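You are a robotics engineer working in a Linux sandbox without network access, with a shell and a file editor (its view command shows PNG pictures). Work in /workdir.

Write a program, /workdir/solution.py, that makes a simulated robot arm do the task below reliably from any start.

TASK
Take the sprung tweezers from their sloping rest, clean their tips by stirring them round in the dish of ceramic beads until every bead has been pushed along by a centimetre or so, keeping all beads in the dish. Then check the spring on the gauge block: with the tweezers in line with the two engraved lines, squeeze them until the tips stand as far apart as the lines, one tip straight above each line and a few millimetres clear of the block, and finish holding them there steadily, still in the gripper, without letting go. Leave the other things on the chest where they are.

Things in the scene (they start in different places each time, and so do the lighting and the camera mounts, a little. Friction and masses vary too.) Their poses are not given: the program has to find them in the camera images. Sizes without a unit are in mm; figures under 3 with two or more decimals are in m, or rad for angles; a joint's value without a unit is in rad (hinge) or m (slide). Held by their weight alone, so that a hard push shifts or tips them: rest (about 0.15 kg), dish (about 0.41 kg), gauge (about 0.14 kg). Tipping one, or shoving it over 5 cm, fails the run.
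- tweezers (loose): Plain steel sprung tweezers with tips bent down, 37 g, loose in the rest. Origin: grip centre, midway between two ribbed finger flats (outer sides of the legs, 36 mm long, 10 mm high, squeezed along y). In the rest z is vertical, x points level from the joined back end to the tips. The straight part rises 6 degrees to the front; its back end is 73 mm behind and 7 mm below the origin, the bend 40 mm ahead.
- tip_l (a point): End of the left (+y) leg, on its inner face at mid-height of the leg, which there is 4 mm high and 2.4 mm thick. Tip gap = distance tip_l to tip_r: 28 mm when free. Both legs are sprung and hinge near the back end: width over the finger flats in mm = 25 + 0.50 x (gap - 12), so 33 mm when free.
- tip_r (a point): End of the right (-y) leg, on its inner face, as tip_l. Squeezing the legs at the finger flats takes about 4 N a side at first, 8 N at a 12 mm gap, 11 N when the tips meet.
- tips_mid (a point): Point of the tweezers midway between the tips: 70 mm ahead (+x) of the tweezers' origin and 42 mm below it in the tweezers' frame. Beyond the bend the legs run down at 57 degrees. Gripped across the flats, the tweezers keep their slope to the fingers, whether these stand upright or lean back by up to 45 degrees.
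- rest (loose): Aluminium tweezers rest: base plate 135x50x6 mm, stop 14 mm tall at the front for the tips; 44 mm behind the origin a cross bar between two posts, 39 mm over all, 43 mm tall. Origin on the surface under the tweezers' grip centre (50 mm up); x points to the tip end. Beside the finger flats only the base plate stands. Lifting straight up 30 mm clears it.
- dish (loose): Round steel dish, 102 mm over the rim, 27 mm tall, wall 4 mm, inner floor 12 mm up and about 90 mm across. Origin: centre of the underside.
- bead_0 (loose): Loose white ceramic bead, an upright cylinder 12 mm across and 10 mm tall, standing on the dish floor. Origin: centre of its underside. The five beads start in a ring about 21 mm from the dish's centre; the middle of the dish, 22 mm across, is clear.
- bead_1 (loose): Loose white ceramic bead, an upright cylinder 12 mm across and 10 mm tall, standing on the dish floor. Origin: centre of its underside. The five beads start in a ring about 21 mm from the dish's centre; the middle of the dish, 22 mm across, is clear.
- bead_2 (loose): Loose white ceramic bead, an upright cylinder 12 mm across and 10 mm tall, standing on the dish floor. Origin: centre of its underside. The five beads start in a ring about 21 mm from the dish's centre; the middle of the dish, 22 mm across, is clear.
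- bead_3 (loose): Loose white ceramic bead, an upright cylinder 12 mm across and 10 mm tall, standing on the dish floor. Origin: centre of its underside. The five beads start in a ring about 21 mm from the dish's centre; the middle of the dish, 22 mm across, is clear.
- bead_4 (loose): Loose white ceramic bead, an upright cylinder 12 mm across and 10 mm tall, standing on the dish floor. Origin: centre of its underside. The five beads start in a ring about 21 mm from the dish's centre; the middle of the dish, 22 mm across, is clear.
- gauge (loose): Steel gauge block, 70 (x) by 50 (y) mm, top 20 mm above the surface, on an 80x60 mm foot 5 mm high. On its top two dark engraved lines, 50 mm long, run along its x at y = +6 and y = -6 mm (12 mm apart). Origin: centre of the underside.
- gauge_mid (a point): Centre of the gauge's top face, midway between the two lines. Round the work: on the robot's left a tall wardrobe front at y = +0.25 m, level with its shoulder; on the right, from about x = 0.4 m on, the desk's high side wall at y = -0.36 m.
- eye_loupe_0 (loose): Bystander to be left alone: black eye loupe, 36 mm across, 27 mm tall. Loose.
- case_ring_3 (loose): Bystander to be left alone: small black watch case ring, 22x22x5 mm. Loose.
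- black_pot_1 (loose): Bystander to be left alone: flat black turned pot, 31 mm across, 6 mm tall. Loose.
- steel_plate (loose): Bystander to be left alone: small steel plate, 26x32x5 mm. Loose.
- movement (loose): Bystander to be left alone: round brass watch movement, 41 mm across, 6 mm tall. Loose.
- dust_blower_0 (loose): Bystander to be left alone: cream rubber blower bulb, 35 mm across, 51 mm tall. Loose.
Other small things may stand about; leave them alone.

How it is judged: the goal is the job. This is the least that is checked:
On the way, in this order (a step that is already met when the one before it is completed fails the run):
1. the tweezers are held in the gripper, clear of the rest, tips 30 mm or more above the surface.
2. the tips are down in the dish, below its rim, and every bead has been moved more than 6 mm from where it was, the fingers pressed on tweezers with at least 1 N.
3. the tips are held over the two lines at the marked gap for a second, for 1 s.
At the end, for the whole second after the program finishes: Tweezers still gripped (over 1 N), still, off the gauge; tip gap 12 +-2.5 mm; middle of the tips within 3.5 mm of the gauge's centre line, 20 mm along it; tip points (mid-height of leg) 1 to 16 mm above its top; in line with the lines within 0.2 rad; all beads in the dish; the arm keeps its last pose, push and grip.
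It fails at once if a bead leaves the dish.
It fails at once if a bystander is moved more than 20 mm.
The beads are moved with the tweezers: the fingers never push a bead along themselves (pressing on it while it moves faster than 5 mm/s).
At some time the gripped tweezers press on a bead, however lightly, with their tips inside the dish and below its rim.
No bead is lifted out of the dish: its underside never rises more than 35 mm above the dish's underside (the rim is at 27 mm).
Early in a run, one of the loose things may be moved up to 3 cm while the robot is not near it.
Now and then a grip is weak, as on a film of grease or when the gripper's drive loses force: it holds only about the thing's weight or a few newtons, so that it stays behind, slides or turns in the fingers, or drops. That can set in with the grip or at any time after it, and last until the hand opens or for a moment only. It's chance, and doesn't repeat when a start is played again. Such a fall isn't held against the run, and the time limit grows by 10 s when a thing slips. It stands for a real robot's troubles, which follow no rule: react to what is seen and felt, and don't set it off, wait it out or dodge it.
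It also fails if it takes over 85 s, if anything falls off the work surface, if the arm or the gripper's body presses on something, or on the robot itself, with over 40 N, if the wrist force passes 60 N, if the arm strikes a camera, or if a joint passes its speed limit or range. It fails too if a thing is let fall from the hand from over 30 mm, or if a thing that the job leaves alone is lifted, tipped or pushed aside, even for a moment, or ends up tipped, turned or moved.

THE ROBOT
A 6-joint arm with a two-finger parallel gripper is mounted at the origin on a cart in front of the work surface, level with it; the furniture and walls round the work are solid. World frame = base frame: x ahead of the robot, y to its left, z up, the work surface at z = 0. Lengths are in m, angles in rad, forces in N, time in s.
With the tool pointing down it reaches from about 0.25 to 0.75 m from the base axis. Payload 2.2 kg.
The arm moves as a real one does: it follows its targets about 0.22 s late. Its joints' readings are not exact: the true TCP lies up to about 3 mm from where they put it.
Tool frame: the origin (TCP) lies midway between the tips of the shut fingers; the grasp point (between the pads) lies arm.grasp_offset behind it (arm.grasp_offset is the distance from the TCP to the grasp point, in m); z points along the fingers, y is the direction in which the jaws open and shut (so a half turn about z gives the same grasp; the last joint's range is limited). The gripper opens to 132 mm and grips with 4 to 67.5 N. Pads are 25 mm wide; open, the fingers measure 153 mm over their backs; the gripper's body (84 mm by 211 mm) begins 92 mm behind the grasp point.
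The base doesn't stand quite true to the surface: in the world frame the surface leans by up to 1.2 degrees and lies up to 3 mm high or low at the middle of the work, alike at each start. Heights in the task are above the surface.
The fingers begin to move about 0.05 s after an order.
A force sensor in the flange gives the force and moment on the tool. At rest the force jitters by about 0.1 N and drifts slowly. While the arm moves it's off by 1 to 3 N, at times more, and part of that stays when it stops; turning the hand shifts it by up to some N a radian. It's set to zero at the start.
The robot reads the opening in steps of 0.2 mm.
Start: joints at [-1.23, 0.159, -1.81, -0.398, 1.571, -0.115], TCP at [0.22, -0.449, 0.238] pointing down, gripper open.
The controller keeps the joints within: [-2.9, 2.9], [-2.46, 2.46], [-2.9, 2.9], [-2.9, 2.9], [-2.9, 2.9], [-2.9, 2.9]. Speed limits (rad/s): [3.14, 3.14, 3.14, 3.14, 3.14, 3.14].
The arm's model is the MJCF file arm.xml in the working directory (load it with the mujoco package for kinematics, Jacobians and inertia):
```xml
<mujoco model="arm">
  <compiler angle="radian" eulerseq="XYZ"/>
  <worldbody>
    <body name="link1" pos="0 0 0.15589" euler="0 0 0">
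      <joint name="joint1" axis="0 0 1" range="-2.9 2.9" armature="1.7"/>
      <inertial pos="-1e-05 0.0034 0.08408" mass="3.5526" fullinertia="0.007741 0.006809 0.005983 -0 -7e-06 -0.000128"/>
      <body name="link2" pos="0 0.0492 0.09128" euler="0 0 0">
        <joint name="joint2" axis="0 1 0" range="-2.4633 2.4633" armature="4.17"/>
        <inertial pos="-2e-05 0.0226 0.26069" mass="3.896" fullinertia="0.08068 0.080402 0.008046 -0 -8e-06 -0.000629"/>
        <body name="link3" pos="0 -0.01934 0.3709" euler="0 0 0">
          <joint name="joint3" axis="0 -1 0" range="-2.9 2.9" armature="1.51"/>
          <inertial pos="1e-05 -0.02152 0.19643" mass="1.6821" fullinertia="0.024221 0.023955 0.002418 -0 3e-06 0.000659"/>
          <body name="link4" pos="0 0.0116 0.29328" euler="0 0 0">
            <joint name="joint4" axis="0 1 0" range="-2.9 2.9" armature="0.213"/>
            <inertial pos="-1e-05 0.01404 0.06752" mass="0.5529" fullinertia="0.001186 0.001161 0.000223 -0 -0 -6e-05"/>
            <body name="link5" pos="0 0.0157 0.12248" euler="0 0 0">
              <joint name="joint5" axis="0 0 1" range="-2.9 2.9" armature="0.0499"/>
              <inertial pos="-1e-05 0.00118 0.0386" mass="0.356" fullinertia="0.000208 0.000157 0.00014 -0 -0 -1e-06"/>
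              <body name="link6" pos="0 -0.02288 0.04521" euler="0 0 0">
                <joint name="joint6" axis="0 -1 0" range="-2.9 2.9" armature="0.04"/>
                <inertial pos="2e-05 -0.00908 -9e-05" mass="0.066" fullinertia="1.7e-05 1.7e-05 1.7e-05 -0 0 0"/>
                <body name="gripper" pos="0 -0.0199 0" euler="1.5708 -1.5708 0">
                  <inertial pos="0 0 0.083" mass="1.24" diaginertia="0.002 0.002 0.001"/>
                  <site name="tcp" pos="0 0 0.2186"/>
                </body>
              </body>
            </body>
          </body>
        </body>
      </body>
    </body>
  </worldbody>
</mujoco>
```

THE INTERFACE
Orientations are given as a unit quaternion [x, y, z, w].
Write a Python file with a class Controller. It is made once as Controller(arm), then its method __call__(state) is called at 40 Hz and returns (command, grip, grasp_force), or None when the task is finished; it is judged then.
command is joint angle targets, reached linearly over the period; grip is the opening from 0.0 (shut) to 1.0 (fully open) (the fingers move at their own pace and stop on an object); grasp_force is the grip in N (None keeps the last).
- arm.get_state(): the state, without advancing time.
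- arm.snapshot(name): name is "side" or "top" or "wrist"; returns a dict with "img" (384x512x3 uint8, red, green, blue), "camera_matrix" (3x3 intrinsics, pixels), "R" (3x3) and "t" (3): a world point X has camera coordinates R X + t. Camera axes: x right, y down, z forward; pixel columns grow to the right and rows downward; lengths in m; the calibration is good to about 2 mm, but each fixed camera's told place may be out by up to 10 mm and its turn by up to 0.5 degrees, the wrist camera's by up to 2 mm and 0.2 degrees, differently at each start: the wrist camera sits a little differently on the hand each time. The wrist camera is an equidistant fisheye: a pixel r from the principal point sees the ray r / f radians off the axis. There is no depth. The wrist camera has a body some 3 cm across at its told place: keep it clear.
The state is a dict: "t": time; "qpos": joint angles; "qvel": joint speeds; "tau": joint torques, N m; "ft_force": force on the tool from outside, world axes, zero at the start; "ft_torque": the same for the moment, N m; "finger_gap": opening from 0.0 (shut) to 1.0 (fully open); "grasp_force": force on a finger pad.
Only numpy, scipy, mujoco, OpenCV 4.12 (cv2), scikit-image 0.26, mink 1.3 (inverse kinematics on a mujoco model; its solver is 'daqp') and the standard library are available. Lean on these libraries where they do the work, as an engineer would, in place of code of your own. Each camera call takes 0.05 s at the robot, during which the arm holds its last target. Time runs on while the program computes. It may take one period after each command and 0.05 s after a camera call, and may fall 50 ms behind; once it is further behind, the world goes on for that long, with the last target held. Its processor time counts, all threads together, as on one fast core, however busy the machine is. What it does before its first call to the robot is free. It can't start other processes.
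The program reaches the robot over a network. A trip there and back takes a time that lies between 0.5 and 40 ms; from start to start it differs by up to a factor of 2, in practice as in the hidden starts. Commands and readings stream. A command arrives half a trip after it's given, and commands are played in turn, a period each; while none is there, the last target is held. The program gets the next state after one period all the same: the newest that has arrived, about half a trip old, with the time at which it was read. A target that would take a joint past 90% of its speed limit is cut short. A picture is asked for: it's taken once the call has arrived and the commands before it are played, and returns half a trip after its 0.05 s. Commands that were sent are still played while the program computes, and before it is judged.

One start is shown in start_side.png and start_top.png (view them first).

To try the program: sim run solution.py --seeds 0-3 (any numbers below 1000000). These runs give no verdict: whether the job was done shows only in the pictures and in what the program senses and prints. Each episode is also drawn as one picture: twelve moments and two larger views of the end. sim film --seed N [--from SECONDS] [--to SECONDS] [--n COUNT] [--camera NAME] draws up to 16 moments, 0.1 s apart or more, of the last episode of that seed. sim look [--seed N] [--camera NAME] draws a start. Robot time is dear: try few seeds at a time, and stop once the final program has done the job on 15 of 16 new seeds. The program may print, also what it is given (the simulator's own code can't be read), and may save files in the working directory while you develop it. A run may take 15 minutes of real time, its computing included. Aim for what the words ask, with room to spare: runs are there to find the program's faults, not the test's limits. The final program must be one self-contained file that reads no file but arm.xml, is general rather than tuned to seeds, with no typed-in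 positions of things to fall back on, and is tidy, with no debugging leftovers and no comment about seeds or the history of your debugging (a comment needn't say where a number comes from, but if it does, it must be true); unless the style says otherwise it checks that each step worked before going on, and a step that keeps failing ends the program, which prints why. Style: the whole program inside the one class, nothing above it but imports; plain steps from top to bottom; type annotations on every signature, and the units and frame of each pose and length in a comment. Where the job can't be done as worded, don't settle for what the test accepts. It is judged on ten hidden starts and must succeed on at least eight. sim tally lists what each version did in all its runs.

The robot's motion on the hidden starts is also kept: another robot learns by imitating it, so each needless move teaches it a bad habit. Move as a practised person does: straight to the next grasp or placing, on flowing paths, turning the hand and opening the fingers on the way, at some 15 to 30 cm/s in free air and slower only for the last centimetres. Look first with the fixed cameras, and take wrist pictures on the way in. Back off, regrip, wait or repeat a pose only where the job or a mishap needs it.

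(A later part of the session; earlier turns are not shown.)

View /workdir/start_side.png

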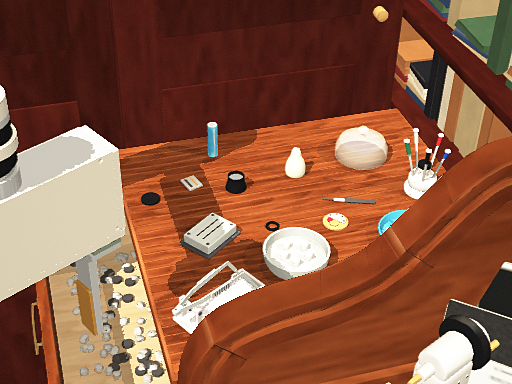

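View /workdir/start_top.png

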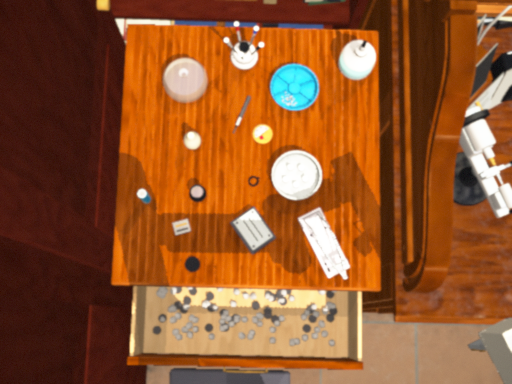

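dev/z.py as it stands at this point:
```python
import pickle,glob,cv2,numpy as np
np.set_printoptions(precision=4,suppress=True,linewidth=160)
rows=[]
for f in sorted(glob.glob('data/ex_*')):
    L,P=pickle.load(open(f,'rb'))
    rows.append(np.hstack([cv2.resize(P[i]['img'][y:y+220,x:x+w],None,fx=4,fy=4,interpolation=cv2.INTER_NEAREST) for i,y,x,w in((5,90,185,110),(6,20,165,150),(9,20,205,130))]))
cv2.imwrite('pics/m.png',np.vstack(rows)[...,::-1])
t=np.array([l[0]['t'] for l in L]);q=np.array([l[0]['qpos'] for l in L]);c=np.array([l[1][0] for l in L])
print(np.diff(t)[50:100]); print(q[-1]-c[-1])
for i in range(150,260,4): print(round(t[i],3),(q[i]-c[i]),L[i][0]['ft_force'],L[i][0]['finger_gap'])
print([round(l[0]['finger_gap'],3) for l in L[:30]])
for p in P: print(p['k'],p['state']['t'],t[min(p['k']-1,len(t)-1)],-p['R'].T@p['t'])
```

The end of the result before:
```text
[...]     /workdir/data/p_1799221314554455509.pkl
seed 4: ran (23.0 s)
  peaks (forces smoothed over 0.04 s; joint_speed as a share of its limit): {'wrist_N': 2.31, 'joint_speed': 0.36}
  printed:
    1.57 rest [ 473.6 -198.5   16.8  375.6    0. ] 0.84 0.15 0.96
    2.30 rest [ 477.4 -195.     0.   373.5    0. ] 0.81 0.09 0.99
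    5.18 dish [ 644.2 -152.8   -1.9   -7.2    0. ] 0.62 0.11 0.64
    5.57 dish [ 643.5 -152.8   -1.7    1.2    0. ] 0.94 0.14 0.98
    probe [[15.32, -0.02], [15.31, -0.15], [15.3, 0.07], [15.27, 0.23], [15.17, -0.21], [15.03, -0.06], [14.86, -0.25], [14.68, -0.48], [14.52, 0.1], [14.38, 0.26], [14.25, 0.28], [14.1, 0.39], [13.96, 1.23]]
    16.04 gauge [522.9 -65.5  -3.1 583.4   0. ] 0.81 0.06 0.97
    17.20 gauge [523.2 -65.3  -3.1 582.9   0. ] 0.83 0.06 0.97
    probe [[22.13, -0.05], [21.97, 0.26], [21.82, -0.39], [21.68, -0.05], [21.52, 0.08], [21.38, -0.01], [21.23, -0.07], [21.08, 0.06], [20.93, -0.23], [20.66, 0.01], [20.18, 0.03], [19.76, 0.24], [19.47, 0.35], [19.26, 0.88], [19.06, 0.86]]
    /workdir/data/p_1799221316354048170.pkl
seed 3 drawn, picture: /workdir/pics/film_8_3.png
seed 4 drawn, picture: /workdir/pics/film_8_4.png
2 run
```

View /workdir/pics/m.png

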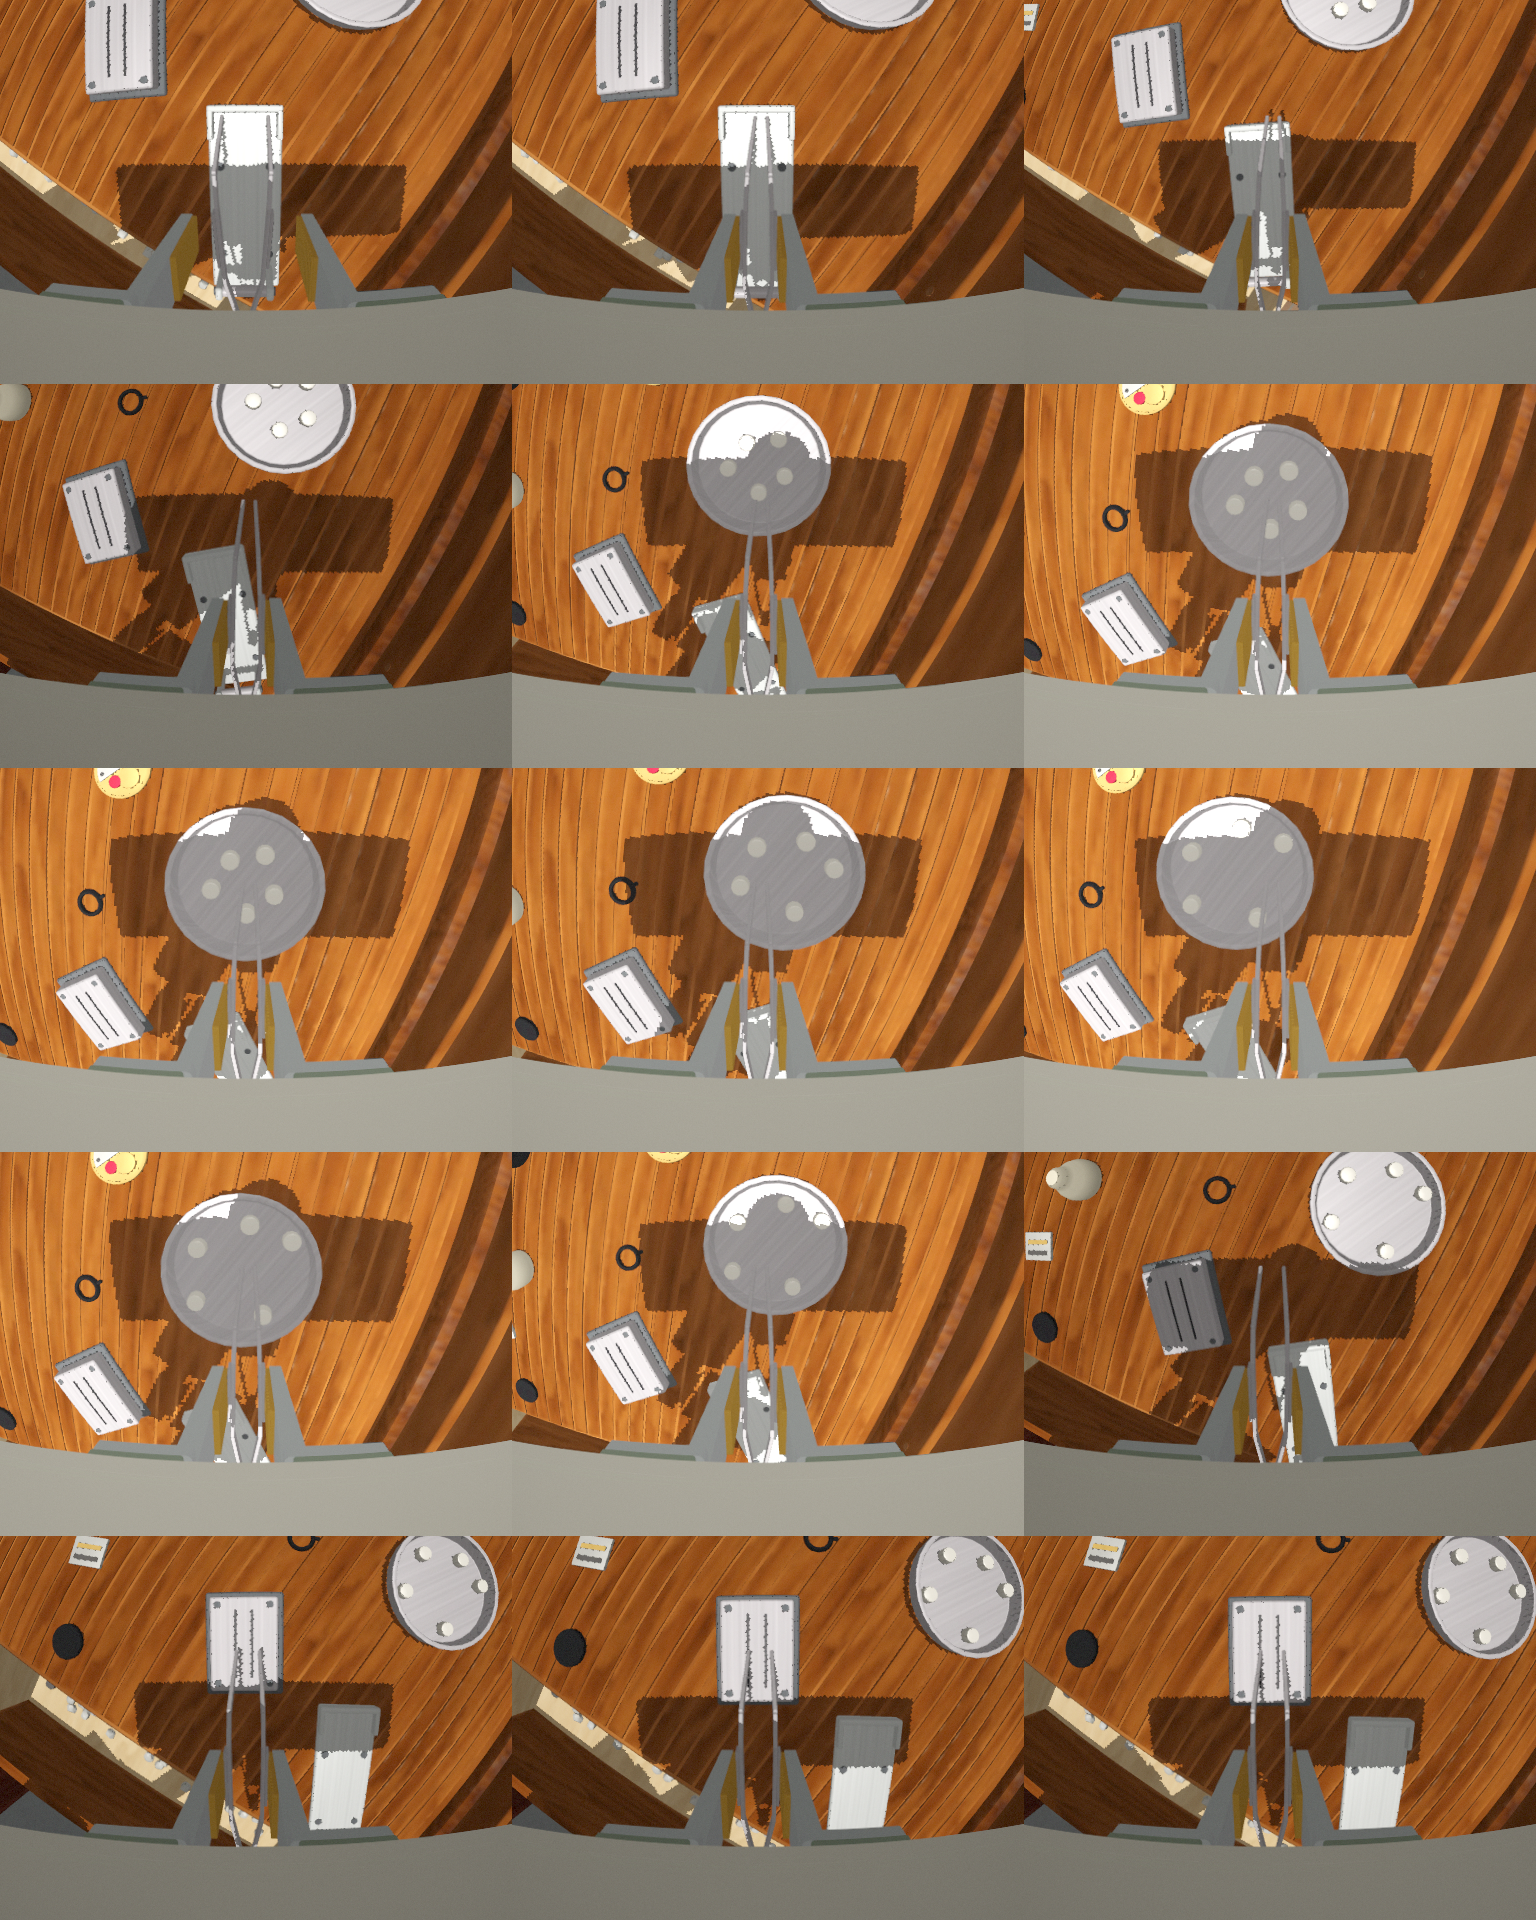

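```bash
cd /workdir; cat > dev/z.py <<'E'
import pickle,glob,cv2,numpy as np
np.set_printoptions(precision=2,suppress=True,linewidth=160)
rows=[]
for f in sorted(glob.glob('data/p_*')):
    L,P=pickle.load(open(f,'rb'));W=[p for p in P if p['name']=='wrist']
    rows.append(np.hstack([cv2.resize(W[i]['img'][95:315,205:285],None,fx=4,fy=4,interpolation=cv2.INTER_CUBIC) for i in(3,4,5,13,15,17)]))
    for s,r,h in L[125:175:2]+L[175::25]: print(round(s['t'],2),round(r[1]*132,2),round(s['finger_gap']*132,2),round(s['grasp_force'],2),s['ft_force'],h*1000)
cv2.imwrite('pics/m.png',np.vstack(rows)[...,::-1])
S=[p for p in P if p['name']=='side'][0]
cv2.imwrite('pics/m2.png',np.hstack([cv2.resize(W[0]['img'],None,fx=2,fy=2),cv2.resize(S['img'][150:342,100:300],None,fx=4,fy=4)])[...,::-1])
E
python dev/z.py
```

View /workdir/pics/m.png

View /workdir/pics/m2.png

```text
3.42 21.5 59.99 0.0 [-3.08 -0.37 -0.61] [ 447.65 -201.64   53.68  571.84   -0.18]
3.48 21.5 59.99 0.0 [-2.59 -0.18 -0.44] [ 447.69 -201.64   53.48  571.79   -0.26]
3.52 21.5 53.83 0.0 [-2.86 -0.75 -0.43] [ 447.69 -201.61   53.32  571.76   -0.29]
3.58 21.5 42.53 0.0 [-3.15 -0.55 -0.15] [ 447.68 -201.59   53.19  571.76   -0.27]
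3.62 21.5 30.2 5.16 [-3.2  -1.13 -0.34] [ 447.68 -201.59   53.11  571.76   -0.23]
3.67 21.5 24.65 8.2 [-3.05 -0.71  0.19] [ 447.74 -201.61   53.1   571.76   -0.35]
3.73 21.5 22.8 10.11 [-3.11 -0.26  0.62] [ 447.76 -201.62   53.08  571.76   -0.41]
3.77 21.5 22.19 10.7 [-3.11 -0.46  0.6 ] [ 447.78 -201.63   53.06  571.77   -0.41]
3.83 21.5 21.78 10.88 [-3.21 -0.61  0.76] [ 447.79 -201.64   53.05  571.76   -0.43]
3.88 21.5 21.78 10.97 [-3.2  -0.64  1.09] [ 447.79 -201.64   53.04  571.77   -0.43]
4.0 21.5 21.78 11.04 [-3.19 -0.2   1.75] [ 447.79 -201.64   53.01  571.77   -0.42]
4.05 21.5 21.78 11.06 [-3.45 -0.38  1.95] [ 447.8  -201.63   53.    571.77   -0.42]
4.1 21.5 21.78 11.06 [-3.45 -0.18  1.84] [ 447.79 -201.64   53.    571.76   -0.42]
4.15 21.5 21.78 11.06 [-2.97 -0.43  1.77] [ 447.79 -201.64   53.    571.77   -0.42]
4.2 21.5 21.78 11.06 [-3.03 -0.61  1.98] [ 447.79 -201.64   53.    571.76   -0.42]
4.25 21.5 21.78 10.81 [-1.91 -0.7   2.33] [ 447.66 -201.56   52.96  571.76   -0.13]
4.3 21.5 21.78 10.78 [-2.2  -0.44 -0.85] [ 446.4  -200.8    53.16  571.76    2.06]
4.35 21.5 21.78 10.79 [-3.11 -1.16 -2.29] [ 444.75 -199.82   54.7   571.79    4.63]
4.4 21.5 21.78 10.79 [-2.76 -0.19 -1.55] [ 443.61 -199.12   58.04  571.8     5.95]
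4.45 21.5 21.78 10.79 [-3.74 -0.31 -0.43] [ 443.64 -199.15   63.05  571.77    5.66]
4.5 21.5 21.78 10.79 [-3.31 -0.04 -0.93] [ 444.26 -199.52   68.59  570.8     4.77]
4.55 21.5 21.78 10.79 [-3.02  0.47 -0.23] [ 445.05 -199.62   73.79  569.55    4.23]
4.6 21.5 21.78 10.79 [-3.13 -0.26  0.04] [ 446.04 -199.61   78.27  566.88    5.44]
4.65 21.5 21.78 10.79 [-3.47 -0.23 -0.13] [ 447.57 -199.51   81.86  561.96    8.43]
4.7 21.5 21.78 10.79 [-3.28 -0.05  0.65] [ 449.99 -199.25   84.56  554.23   13.42]
4.75 21.5 21.78 10.79 [-3.48 -0.4  -1.98] [ 453.48 -198.83   86.79  543.28   20.58]
5.62 21.5 21.78 10.79 [-1.33  0.16 -0.73] [ 571.84 -183.54  104.5   229.5   227.3 ]
6.24 21.5 21.78 10.79 [-3.07  0.33  0.49] [ 582.93 -177.95   92.14  199.77  247.05]
6.87 21.5 21.78 10.79 [-2.36  0.31 -0.33] [ 581.45 -177.12   76.08  199.94  249.86]
7.57 21.5 21.78 10.79 [-2.33  0.04 -0.6 ] [ 581.38 -177.09   75.72  199.97  250.  ]
8.19 21.5 21.78 10.76 [-2.49 -0.49  0.83] [ 581.47 -177.13   74.4   199.95  249.76]
8.89 21.5 21.78 10.76 [-2.33 -0.14  0.  ] [ 580.53 -176.13   74.17  200.02  254.2 ]
9.52 21.5 21.78 10.8 [-2.09  0.33 -0.38] [ 572.3  -165.54   75.22  204.61  251.23]
10.14 21.5 21.78 10.79 [-3.11  0.53 -0.6 ] [ 582.69 -192.24   76.68  199.09  248.16]
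10.77 21.5 21.78 10.81 [-2.02  0.04 -0.44] [ 590.82 -164.97   72.88  201.38  255.53]
11.47 21.5 21.78 10.8 [-3.06  0.58 -1.24] [ 561.53 -179.29   75.93  200.76  250.51]
12.1 21.5 21.78 10.82 [-2.55 -1.    0.06] [ 597.11 -197.02   77.32  192.65  247.51]
12.72 21.5 21.78 10.82 [-1.62  0.9  -0.17] [ 579.48 -152.95   73.48  202.36  255.15]
13.35 21.5 21.78 10.82 [-2.55 -1.    0.86] [ 568.21 -194.36   78.94  197.9   243.75]
14.14 21.5 21.78 10.82 [-2.88  0.   -0.56] [ 581.95 -177.77   74.56  200.77  252.9 ]
14.77 21.5 21.78 10.82 [-1.66 -0.43  0.3 ] [ 581.17 -176.91  102.44  202.81  242.53]
15.54 25.0 25.27 7.59 [-2.15 -0.05 -1.09] [ 479.56 -122.5    92.88  492.69   84.  ]
16.24 25.0 25.27 7.59 [-1.98 -0.71  0.69] [ 430.42 -101.03   88.21  625.67   -2.26]
16.87 25.0 25.27 7.59 [-3.   -0.05 -1.29] [ 445.71 -103.45   68.52  591.35    0.56]
17.65 25.0 25.27 7.59 [-2.48 -0.18 -0.55] [ 447.11 -102.42   68.05  592.21    0.03]
18.35 25.0 25.27 7.59 [-2.49 -0.21 -0.12] [ 447.43 -102.53   67.52  592.21   -0.37]
18.98 25.0 25.27 7.59 [-2.98 -0.29 -0.57] [ 448.37 -102.88   65.63  592.21   -1.49]
19.6 25.0 25.27 7.29 [-2.37 -0.84  0.57] [ 447.29 -102.38   63.18  592.2    -0.23]
20.3 25.0 25.27 7.2 [-3.14 -0.02 -1.  ] [ 446.65 -102.15   67.67  592.2     0.32]
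20.93 25.0 25.27 7.2 [-2.26 -0.3  -0.84] [ 447.01 -102.28   67.94  592.21    0.07]
3.36 60.0 59.99 0.0 [ 6.55 -0.97  0.52] [ 477.79 -195.97   51.79  372.63   -0.82]
3.49 21.5 59.99 0.0 [ 6.62 -1.19  0.  ] [ 477.8  -195.44   50.93  373.25   -0.87]
3.54 21.5 59.99 0.0 [ 6.58 -0.92  0.09] [ 477.76 -195.31   50.74  373.39   -0.79]
3.59 21.5 53.83 0.0 [ 6.77 -1.26  0.01] [ 477.71 -195.21   50.58  373.47   -0.68]
3.64 21.5 42.53 0.0 [ 6.92 -0.55  0.09] [ 477.66 -195.14   50.46  373.53   -0.58]
3.69 21.5 30.2 5.15 [ 6.15 -1.99  0.41] [ 477.62 -195.11   50.37  373.58   -0.45]
3.74 21.5 24.65 8.19 [ 6.47 -1.03  0.7 ] [ 477.65 -195.1    50.36  373.57   -0.58]
3.79 21.5 22.8 9.79 [ 6.27 -1.08  0.78] [ 477.66 -195.1    50.35  373.6    -0.6 ]
3.84 21.5 22.19 10.49 [ 6.02 -1.1   1.3 ] [ 477.66 -195.1    50.34  373.59   -0.62]
3.89 21.5 21.78 10.71 [ 6.52 -1.24  1.47] [ 477.66 -195.1    50.32  373.6    -0.62]
3.94 21.5 21.78 10.78 [ 6.46 -1.27  1.5 ] [ 477.66 -195.1    50.31  373.6    -0.62]
4.08 21.5 21.78 10.85 [ 6.37 -1.19  1.94] [ 477.65 -195.09   50.28  373.6    -0.6 ]
4.12 21.5 21.78 10.86 [ 6.33 -0.85  2.16] [ 477.65 -195.09   50.28  373.6    -0.61]
4.17 21.5 21.78 10.85 [ 6.29 -1.02  2.16] [ 477.64 -195.09   50.28  373.58   -0.6 ]
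4.22 21.5 21.78 10.85 [ 6.66 -1.16  2.34] [ 477.64 -195.09   50.28  373.6    -0.6 ]
4.28 21.5 21.78 10.85 [ 6.56 -1.03  2.3 ] [ 477.64 -195.09   50.28  373.58   -0.61]
4.33 21.5 21.78 10.67 [ 7.43 -1.75  2.59] [ 477.54 -195.04   50.24  373.57   -0.29]
4.38 21.5 21.78 10.63 [ 6.36 -1.16 -0.85] [ 476.36 -194.4    50.38  373.58    2.7 ]
4.42 21.5 21.78 10.64 [ 6.78 -1.48 -1.25] [ 474.75 -193.53   51.88  373.6     6.35]
4.47 21.5 21.78 10.64 [ 5.41 -0.72 -2.1 ] [ 473.57 -192.88   55.17  373.62    8.32]
4.53 21.5 21.78 10.64 [ 6.29 -0.48 -1.39] [ 473.48 -192.82   60.21  373.62    8.14]
4.58 21.5 21.78 10.64 [ 6.24  0.1  -0.83] [ 474.24 -193.24   66.09  373.04    6.48]
4.62 21.5 21.78 10.64 [ 6.37 -1.27 -0.63] [ 475.11 -193.44   71.57  372.27    5.32]
4.67 21.5 21.78 10.64 [ 6.61 -1.05 -0.18] [ 475.94 -193.34   76.17  370.96    6.23]
4.72 21.5 21.78 10.64 [ 6.28 -1.66 -0.28] [ 477.06 -193.01   79.78  368.53    9.12]
4.78 21.5 21.78 10.64 [ 6.08 -1.96  0.13] [ 478.8  -192.39   82.5   364.78   14.09]
5.57 21.5 21.78 10.65 [ 6.84 -0.64  0.03] [ 559.01 -164.42  103.5   228.68  204.73]
6.27 21.5 21.78 10.65 [ 5.64 -1.68 -1.03] [ 584.68 -162.42   90.03  201.92  255.05]
6.89 21.5 21.78 10.65 [ 6.38 -1.51 -0.12] [ 587.78 -163.48   73.86  201.08  249.34]
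7.59 21.5 21.78 10.65 [ 6.15 -1.91 -0.48] [ 587.48 -163.39   73.32  201.15  249.96]
8.22 21.5 21.78 10.62 [ 5.89 -0.82  0.69] [ 587.36 -164.49   71.68  199.43  249.6 ]
8.92 21.5 21.78 10.71 [ 6.4  -1.26  0.59] [ 586.31 -164.15   71.04  199.93  253.05]
9.54 21.5 21.78 10.71 [ 6.11 -1.58  0.3 ] [ 586.89 -157.56   73.22  198.12  252.13]
10.17 21.5 21.78 10.71 [ 6.   -1.75  0.26] [ 577.8  -172.36   76.45  199.92  243.35]
10.79 21.5 21.78 10.71 [ 6.2  -2.11 -1.23] [ 601.78 -167.24   73.2   197.55  250.06]
11.42 21.5 21.78 10.73 [ 5.68 -0.75 -0.97] [ 577.11 -147.38   73.06  205.55  249.89]
12.12 21.5 21.78 10.71 [ 6.   -1.26 -0.86] [ 586.51 -186.54   75.29  198.14  245.83]
12.74 21.5 21.78 10.77 [ 5.39 -0.96 -0.16] [ 603.42 -149.75   70.08  201.41  255.99]
13.37 21.5 21.78 10.75 [ 5.32 -0.31 -0.47] [ 565.58 -160.29   72.65  203.15  251.61]
14.07 21.5 21.78 10.75 [ 7.19 -0.84 -0.52] [ 595.47 -178.39   74.27  195.58  247.77]
14.77 21.5 21.78 10.74 [ 6.09 -2.09 -1.8 ] [ 585.   -163.59   81.43  200.6   254.4 ]
15.47 25.0 24.86 7.77 [ 6.4  -1.14  0.45] [ 545.28 -143.43   98.43  326.31  174.2 ]
16.25 25.0 25.27 7.63 [ 5.84 -0.85 -0.38] [444.44 -91.03  88.38 621.61   7.58]
16.88 25.0 25.27 7.63 [ 6.73 -0.26 -0.37] [ 457.13 -100.84   71.45  595.89    0.52]
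17.66 25.0 25.27 7.63 [ 7.09 -0.35 -0.18] [ 464.48 -104.02   65.92  583.46   -0.02]
18.37 25.0 25.27 7.63 [ 6.89 -0.9  -0.34] [ 464.48 -104.02   65.79  583.43    0.1 ]
18.99 25.0 25.27 7.63 [ 6.75 -0.99  0.41] [ 465.34 -104.32   64.12  583.43   -1.04]
19.62 25.0 25.27 7.47 [ 7.06 -0.27  0.19] [ 465.   -104.2    61.42  583.42   -0.65]
20.24 25.0 25.06 7.16 [ 6.79 -0.55 -0.47] [ 462.8  -103.43   63.13  583.43    2.8 ]
20.95 25.0 25.06 7.16 [ 6.28 -0.34 -0.3 ] [ 464.38 -103.98   65.79  583.42    0.16]
21.57 25.0 25.06 7.16 [ 6.56 -1.   -0.41] [ 464.5  -104.03   65.87  583.43    0.  ]
```

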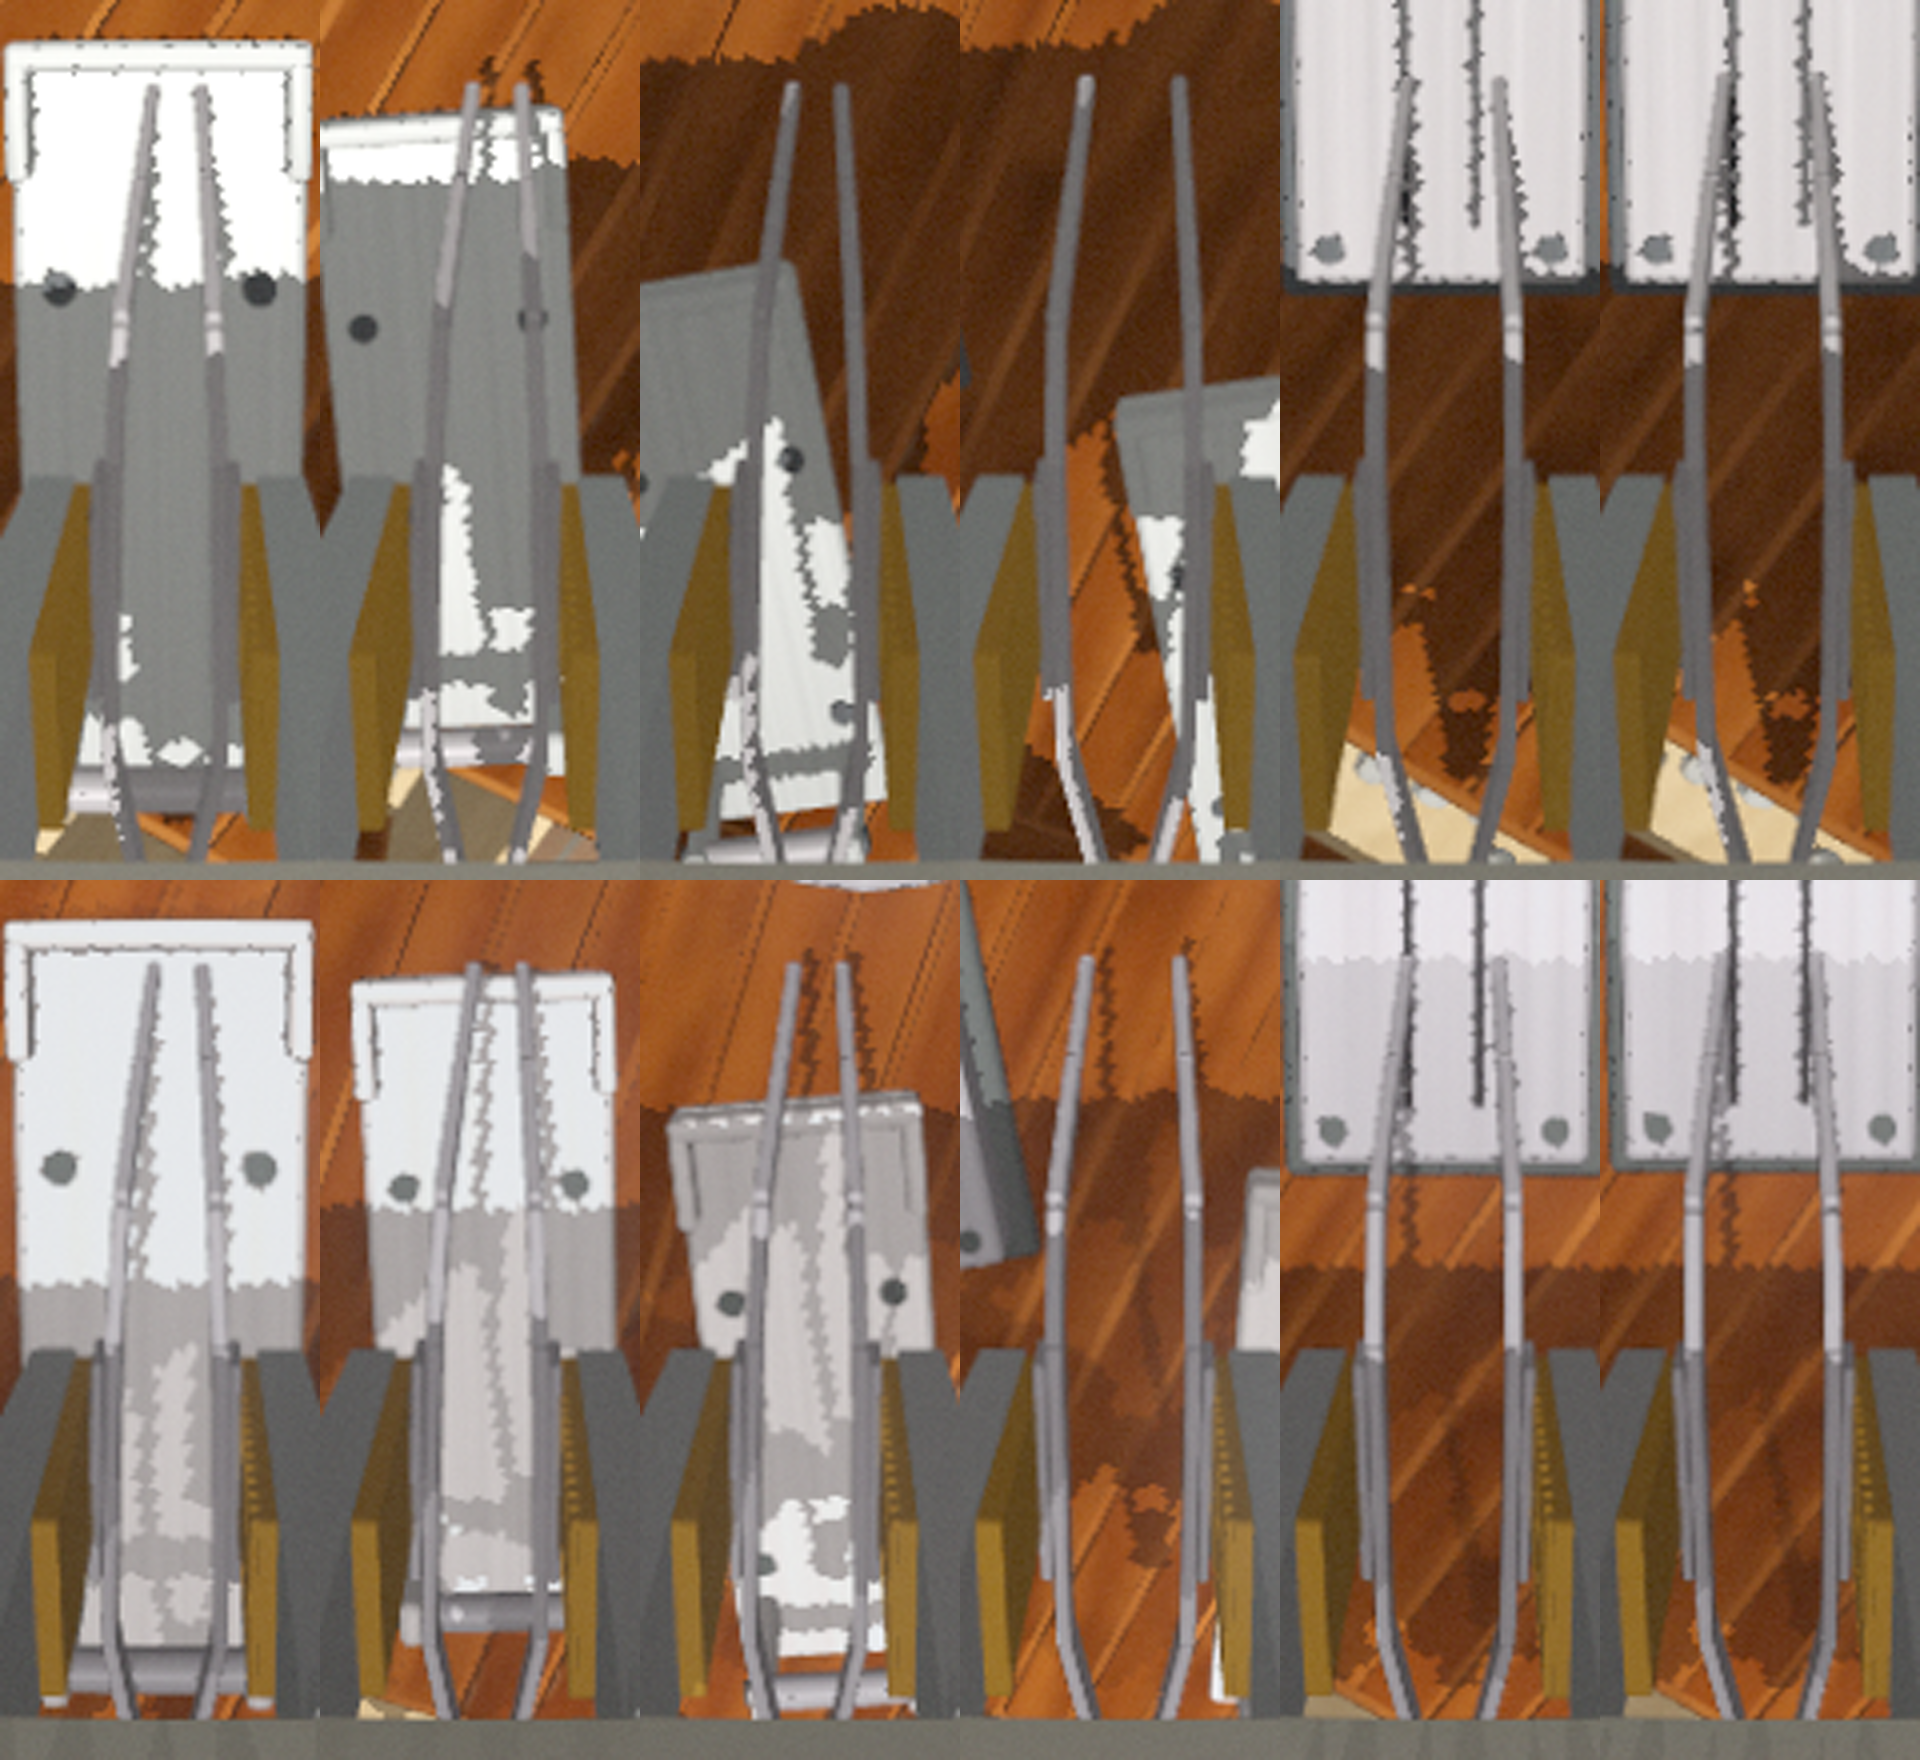

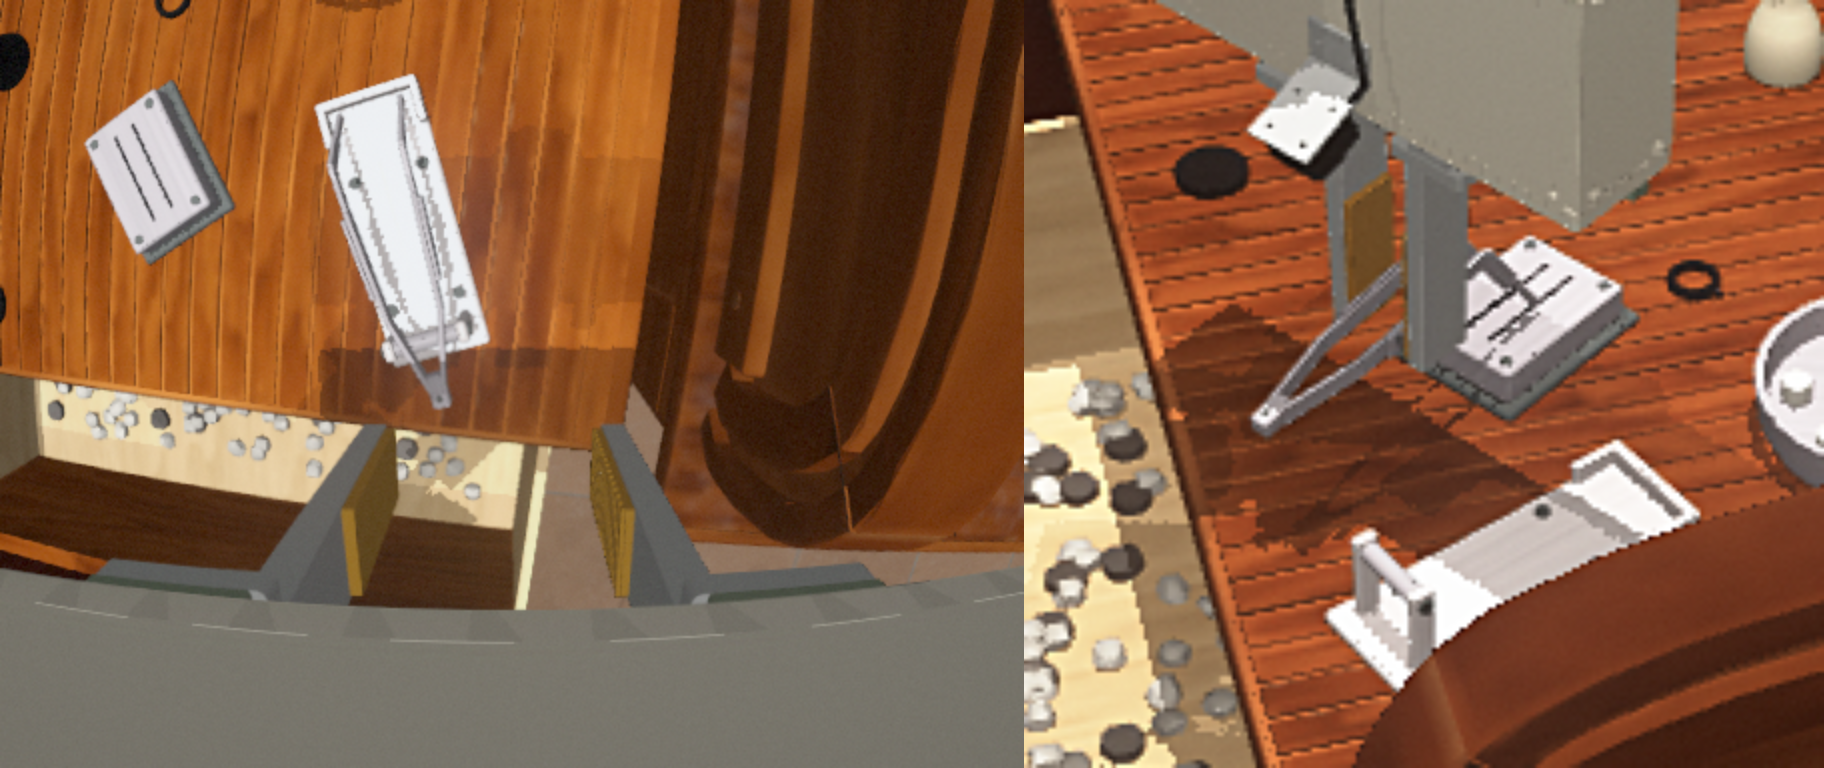

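```bash
cd /workdir; cat > dev/id.py <<'E'
import pickle,glob,cv2,numpy as np,sys
from scipy.optimize import least_squares
from scipy.signal import lfilter
np.set_printoptions(precision=4,suppress=True,linewidth=160)
img=np.full((1500,1900,3),255,'u1')
for n,f in enumerate(sys.argv[1:]):
    L,P=pickle.load(open(f,'rb'))[:2]
    t=np.array([l[0]['t'] for l in L]);q=np.array([l[0]['qpos'] for l in L]);c=np.array([l[1][0] for l in L]);v=np.array([l[0]['qvel'] for l in L])
    # command time: one period before the next state, except across a camera call
    tc=t.copy();gap=np.r_[np.diff(t)>.03,False];tc[gap]=t[np.r_[False,gap[:-1]]]-.025
    T=np.arange(0,t[-1],.005)
    for j in range(6):
        u=np.interp(T,np.c_[tc,tc+.0249].ravel(),np.c_[np.r_[c[0,j],c[:-1,j]],c[:,j]].ravel())
        def mod(p):
            x=u-u[0]
            for tau in p[1:3]: a=np.exp(-.005/tau);x=lfilter([1-a],[1,-a],x)
            return np.interp(t-p[0],T,x)+u[0]
        r=least_squares(lambda p:mod(p)-q[:,j]-p[3]*np.tanh(v[:,j]/.01),[.08,.07,.05,0],bounds=([0,.002,.002,-1],[1,1,1,1]))
        e=q[:,j]-mod(r.x);print(j,r.x,r.fun.std())
        if n==0:
            y=125+250*j;cv2.line(img,(0,y),(1900,y),(0,0,0))
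            cv2.polylines(img,[np.c_[t*85,y-e*1e4].astype('i4')],False,(0,0,255));cv2.polylines(img,[np.c_[t*85,y-v[:,j]*300].astype('i4')],False,(255,0,0))
cv2.imwrite('pics/m.png',img)
E
python dev/id.py data/p_*
```

View /workdir/pics/m.png

```text
0 [0.0885 0.0758 0.0758 0.0025] 0.001935072089589084
1 [0.0856 0.0812 0.0812 0.0018] 0.0023822297740734395
2 [0.0899 0.1218 0.0344 0.0022] 0.0018018674050555975
3 [0.0586 0.0928 0.0928 0.0013] 0.0016224219302765366
4 [0.0502 0.0946 0.0946 0.0007] 0.00048155262806327115
5 [0.0489 0.0951 0.0951 0.0008] 0.0006840728137085149
0 [0.0873 0.0753 0.0754 0.0029] 0.001851460792201866
1 [0.0943 0.0773 0.0773 0.0015] 0.002387228808491047
2 [0.0876 0.1171 0.0399 0.0025] 0.0018398992633293161
3 [0.0602 0.092  0.092  0.0013] 0.0016348684540356366
4 [0.0524 0.093  0.093  0.0007] 0.00045749501996879337
5 [0.0509 0.0939 0.0939 0.0009] 0.0006576175242904166
```

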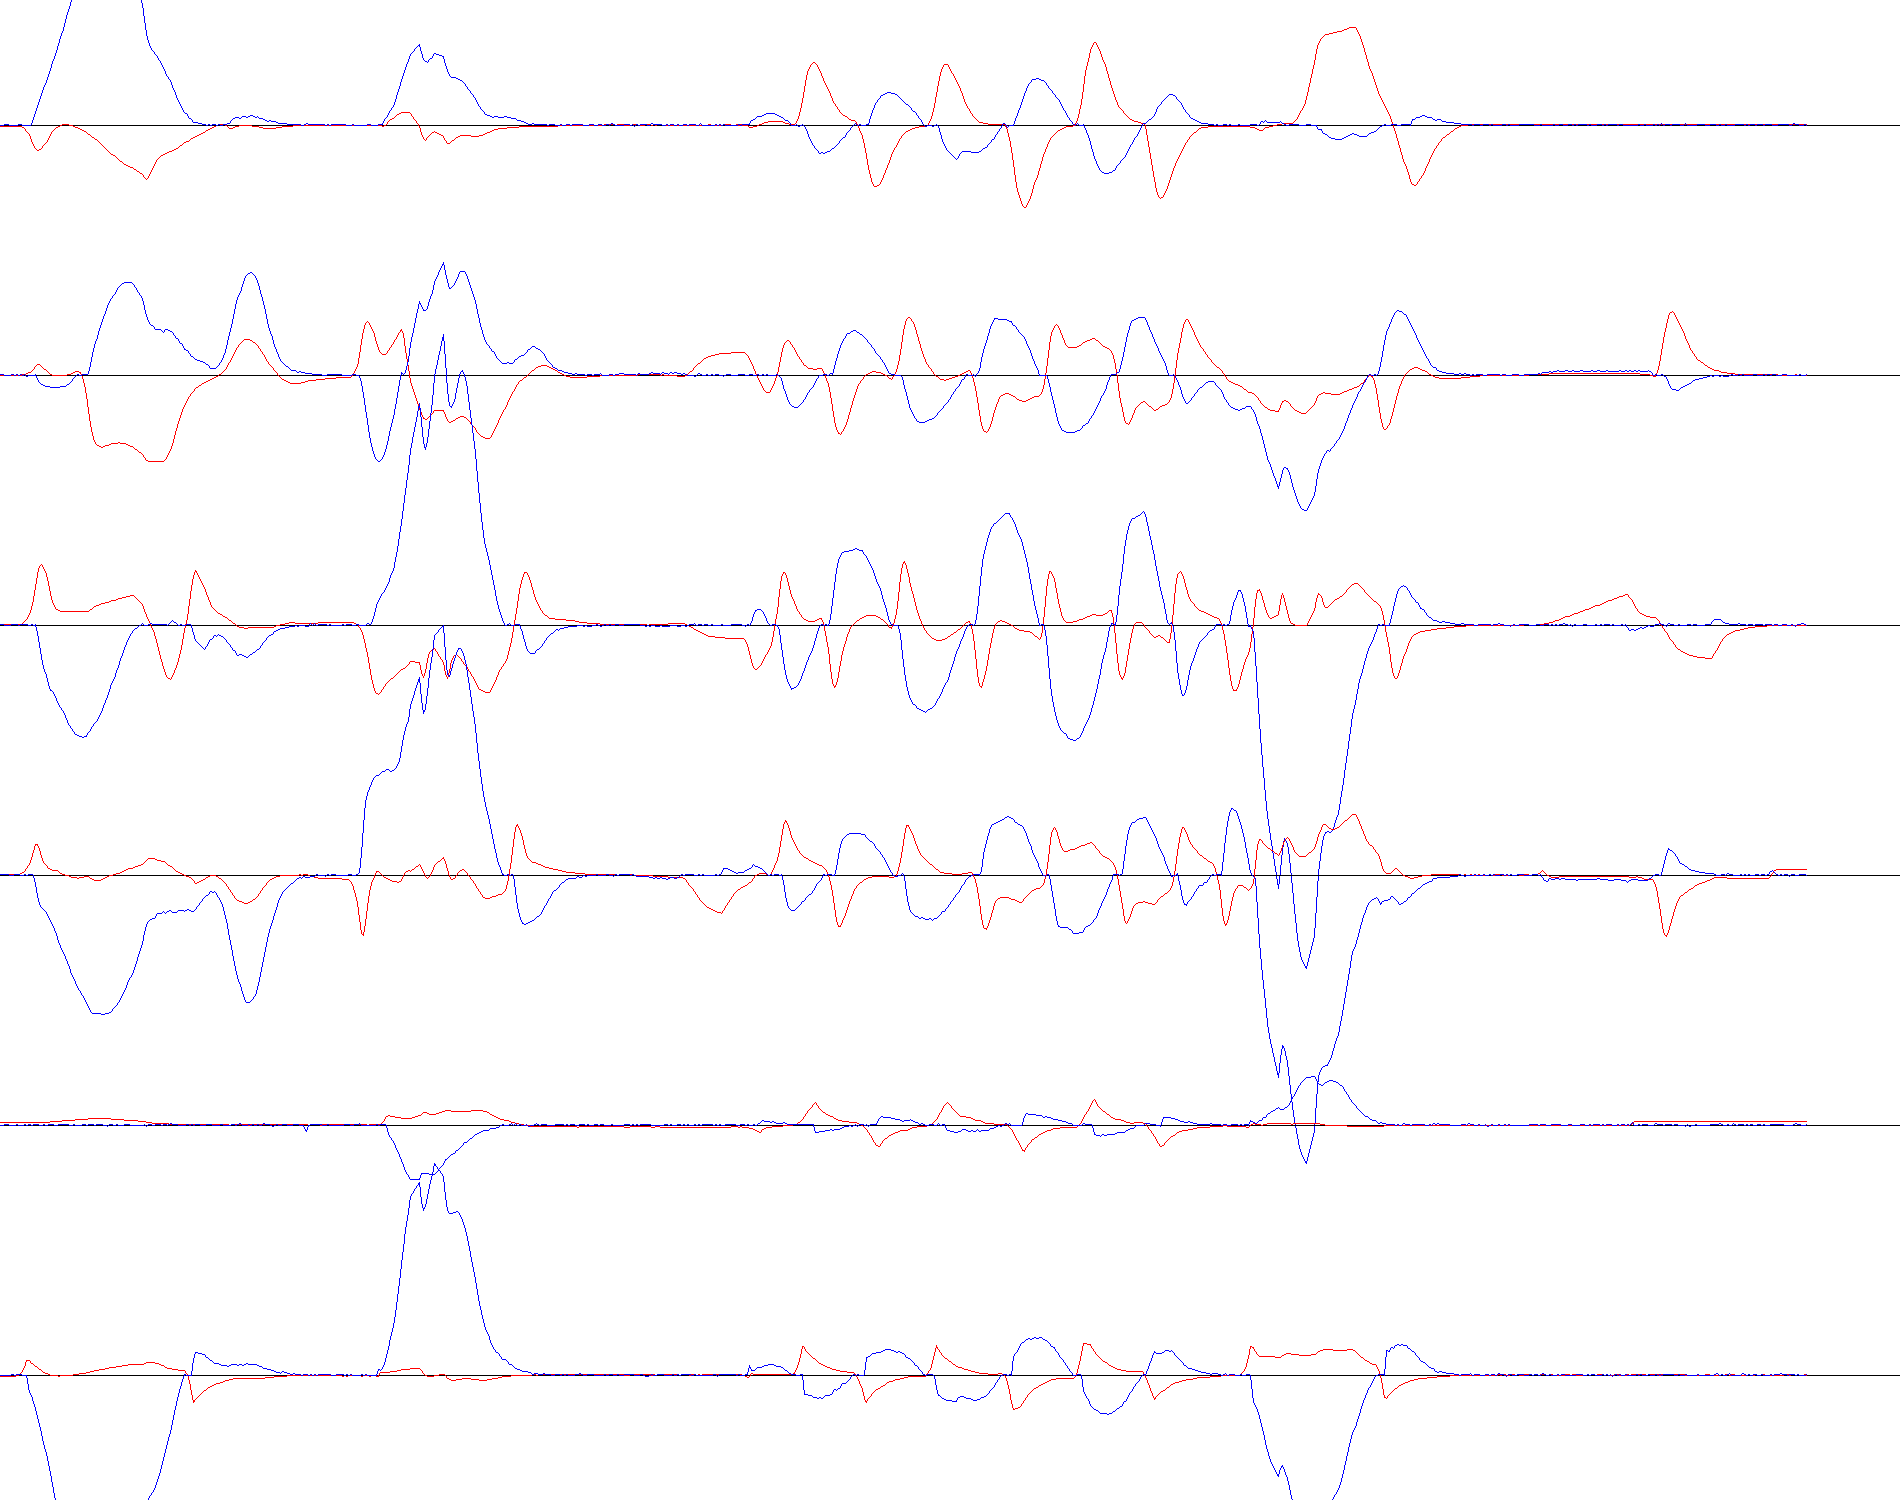

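```bash
cd /workdir; cat > dev/id2.py <<'E'
import pickle,glob,numpy as np,sys,mujoco
np.set_printoptions(precision=4,suppress=True,linewidth=160)
m=mujoco.MjModel.from_xml_path('arm.xml');d=mujoco.MjData(m);h=.0025
def Mq(q):
    d.qpos[:]=q;mujoco.mj_forward(m,d);M=np.zeros((6,6))
    for i in range(6): mujoco.mj_mulM(m,d,M[i],np.eye(6)[i])
    return M
def sim(P,U,M):
    # P (n,7,6): tau1,tau2,kp,kd,Ti,friction,velocity feed-forward ; U (steps,[n,]6) delayed already
    t1,t2,kp,kd,Ti,F,ff=P.transpose(1,0,2);q=U[0]+0*kp;a=q.copy();r=q.copy();v=0*q;I=0*q;out=np.empty((len(U),)+q.shape);Md=np.diag(M);acc=0*q;Mo=M-np.diag(Md)
    a1=1-np.exp(-h/t1);a2=1-np.exp(-h/t2)
    for k in range(len(U)):
        a+=a1*(U[k]-a);dr=a2*(a-r);r+=dr;e=r-q;I+=e*h/Ti
        p=Md*v+h*(kp*(e+I)+kd*ff*dr/h-acc@Mo);vn=np.sign(p)*np.maximum(abs(p)-h*F*kp,0)/(Md+h*kd)
        acc=.5*acc+.5*(vn-v)/h;v=vn;q=q+h*v;out[k]=q
    return out
if __name__=='__main__':
    L,_=pickle.load(open(sys.argv[1],'rb'))[:2];L=[l for l in L if 3.3<l[0]['t']<18]
    t=np.array([l[0]['t'] for l in L]);q=np.array([l[0]['qpos'] for l in L]);c=np.array([l[1][0] for l in L]);t-=t[0]
    tc=t.copy();gap=np.r_[np.diff(t)>.03,False];tc[gap]=t[np.r_[False,gap[:-1]]]-.025
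    T=np.arange(0,t[-1]+.01,h);M=Mq(q[300]);print(np.diag(M))
    Uf=lambda dl:np.stack([np.interp(T-dl,np.c_[tc,tc+.0249].ravel(),np.c_[np.r_[c[0,j],c[:-1,j]],c[:,j]].ravel()) for j in range(6)],1)
    kp=np.diag(M)*400;x=np.r_[np.log(np.array([[.09]*6,[.09]*6,kp,kp*.1,[.2]*6,[.005]*4+[.002]*2,[1]*6])).ravel(),np.log(.05)];x0=x.copy()
    idx=np.round(t/h).astype(int)
    def res(X):
        U=np.stack([Uf(np.exp(z[-1])) for z in X],1);o=sim(np.exp(X[:,:-1]).reshape(-1,7,6),U,M)[idx]
        return np.c_[(o-q[:,None])[20:].transpose(1,0,2).reshape(len(X),-1)*1e3,(X-x0)*.5]
    for it in range(25):
        R=res(np.r_[[x],x+.01*np.eye(len(x))]);J=(R[1:]-R[0]).T/.01
        C=np.array([x-np.linalg.solve(J.T@J+l*np.eye(len(x)),J.T@R[0]) for l in 10.**np.arange(-1,5,.5)]);c2=np.nan_to_num((res(C)**2).sum(1),nan=1e18);x=C[c2.argmin()]
    print(np.exp(x[:-1]).reshape(7,6),np.exp(x[-1]),R[0][:-len(x)].reshape(-1,6).std(0));pickle.dump((np.exp(x[:-1]).reshape(7,6),np.exp(x[-1]),M,q[300]),open('dev/dyn.pkl','wb'))
E
time OMP_NUM_THREADS=1 python dev/id2.py $(ls data/p_* | head -1)
```

```text
[2.9746 5.6703 2.066  0.2842 0.0717 0.041 ]
[[   0.0933    0.1365    0.1289    0.0982    0.097     0.0951]
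 [   0.0933    0.059     0.0701    0.0981    0.097     0.0951]
 [ 969.5141 5248.526  1216.7493  512.9502  165.2912  641.6875]
 [  79.4158  260.252    80.1723   16.6975    7.1591    6.0277]
 [   0.4082    0.3013    0.1823    0.2451    0.4026    0.2223]
 [   0.0046    0.0041    0.0041    0.0034    0.0012    0.0019]
 [   1.0026    0.8154    0.9478    1.1041    1.2134    1.4698]] 0.051484118860450255 [1.4651 1.4257 1.2955 0.8675 0.2062 0.5079]

real	0m6.714s
user	0m6.562s
sys	0m0.150s
```

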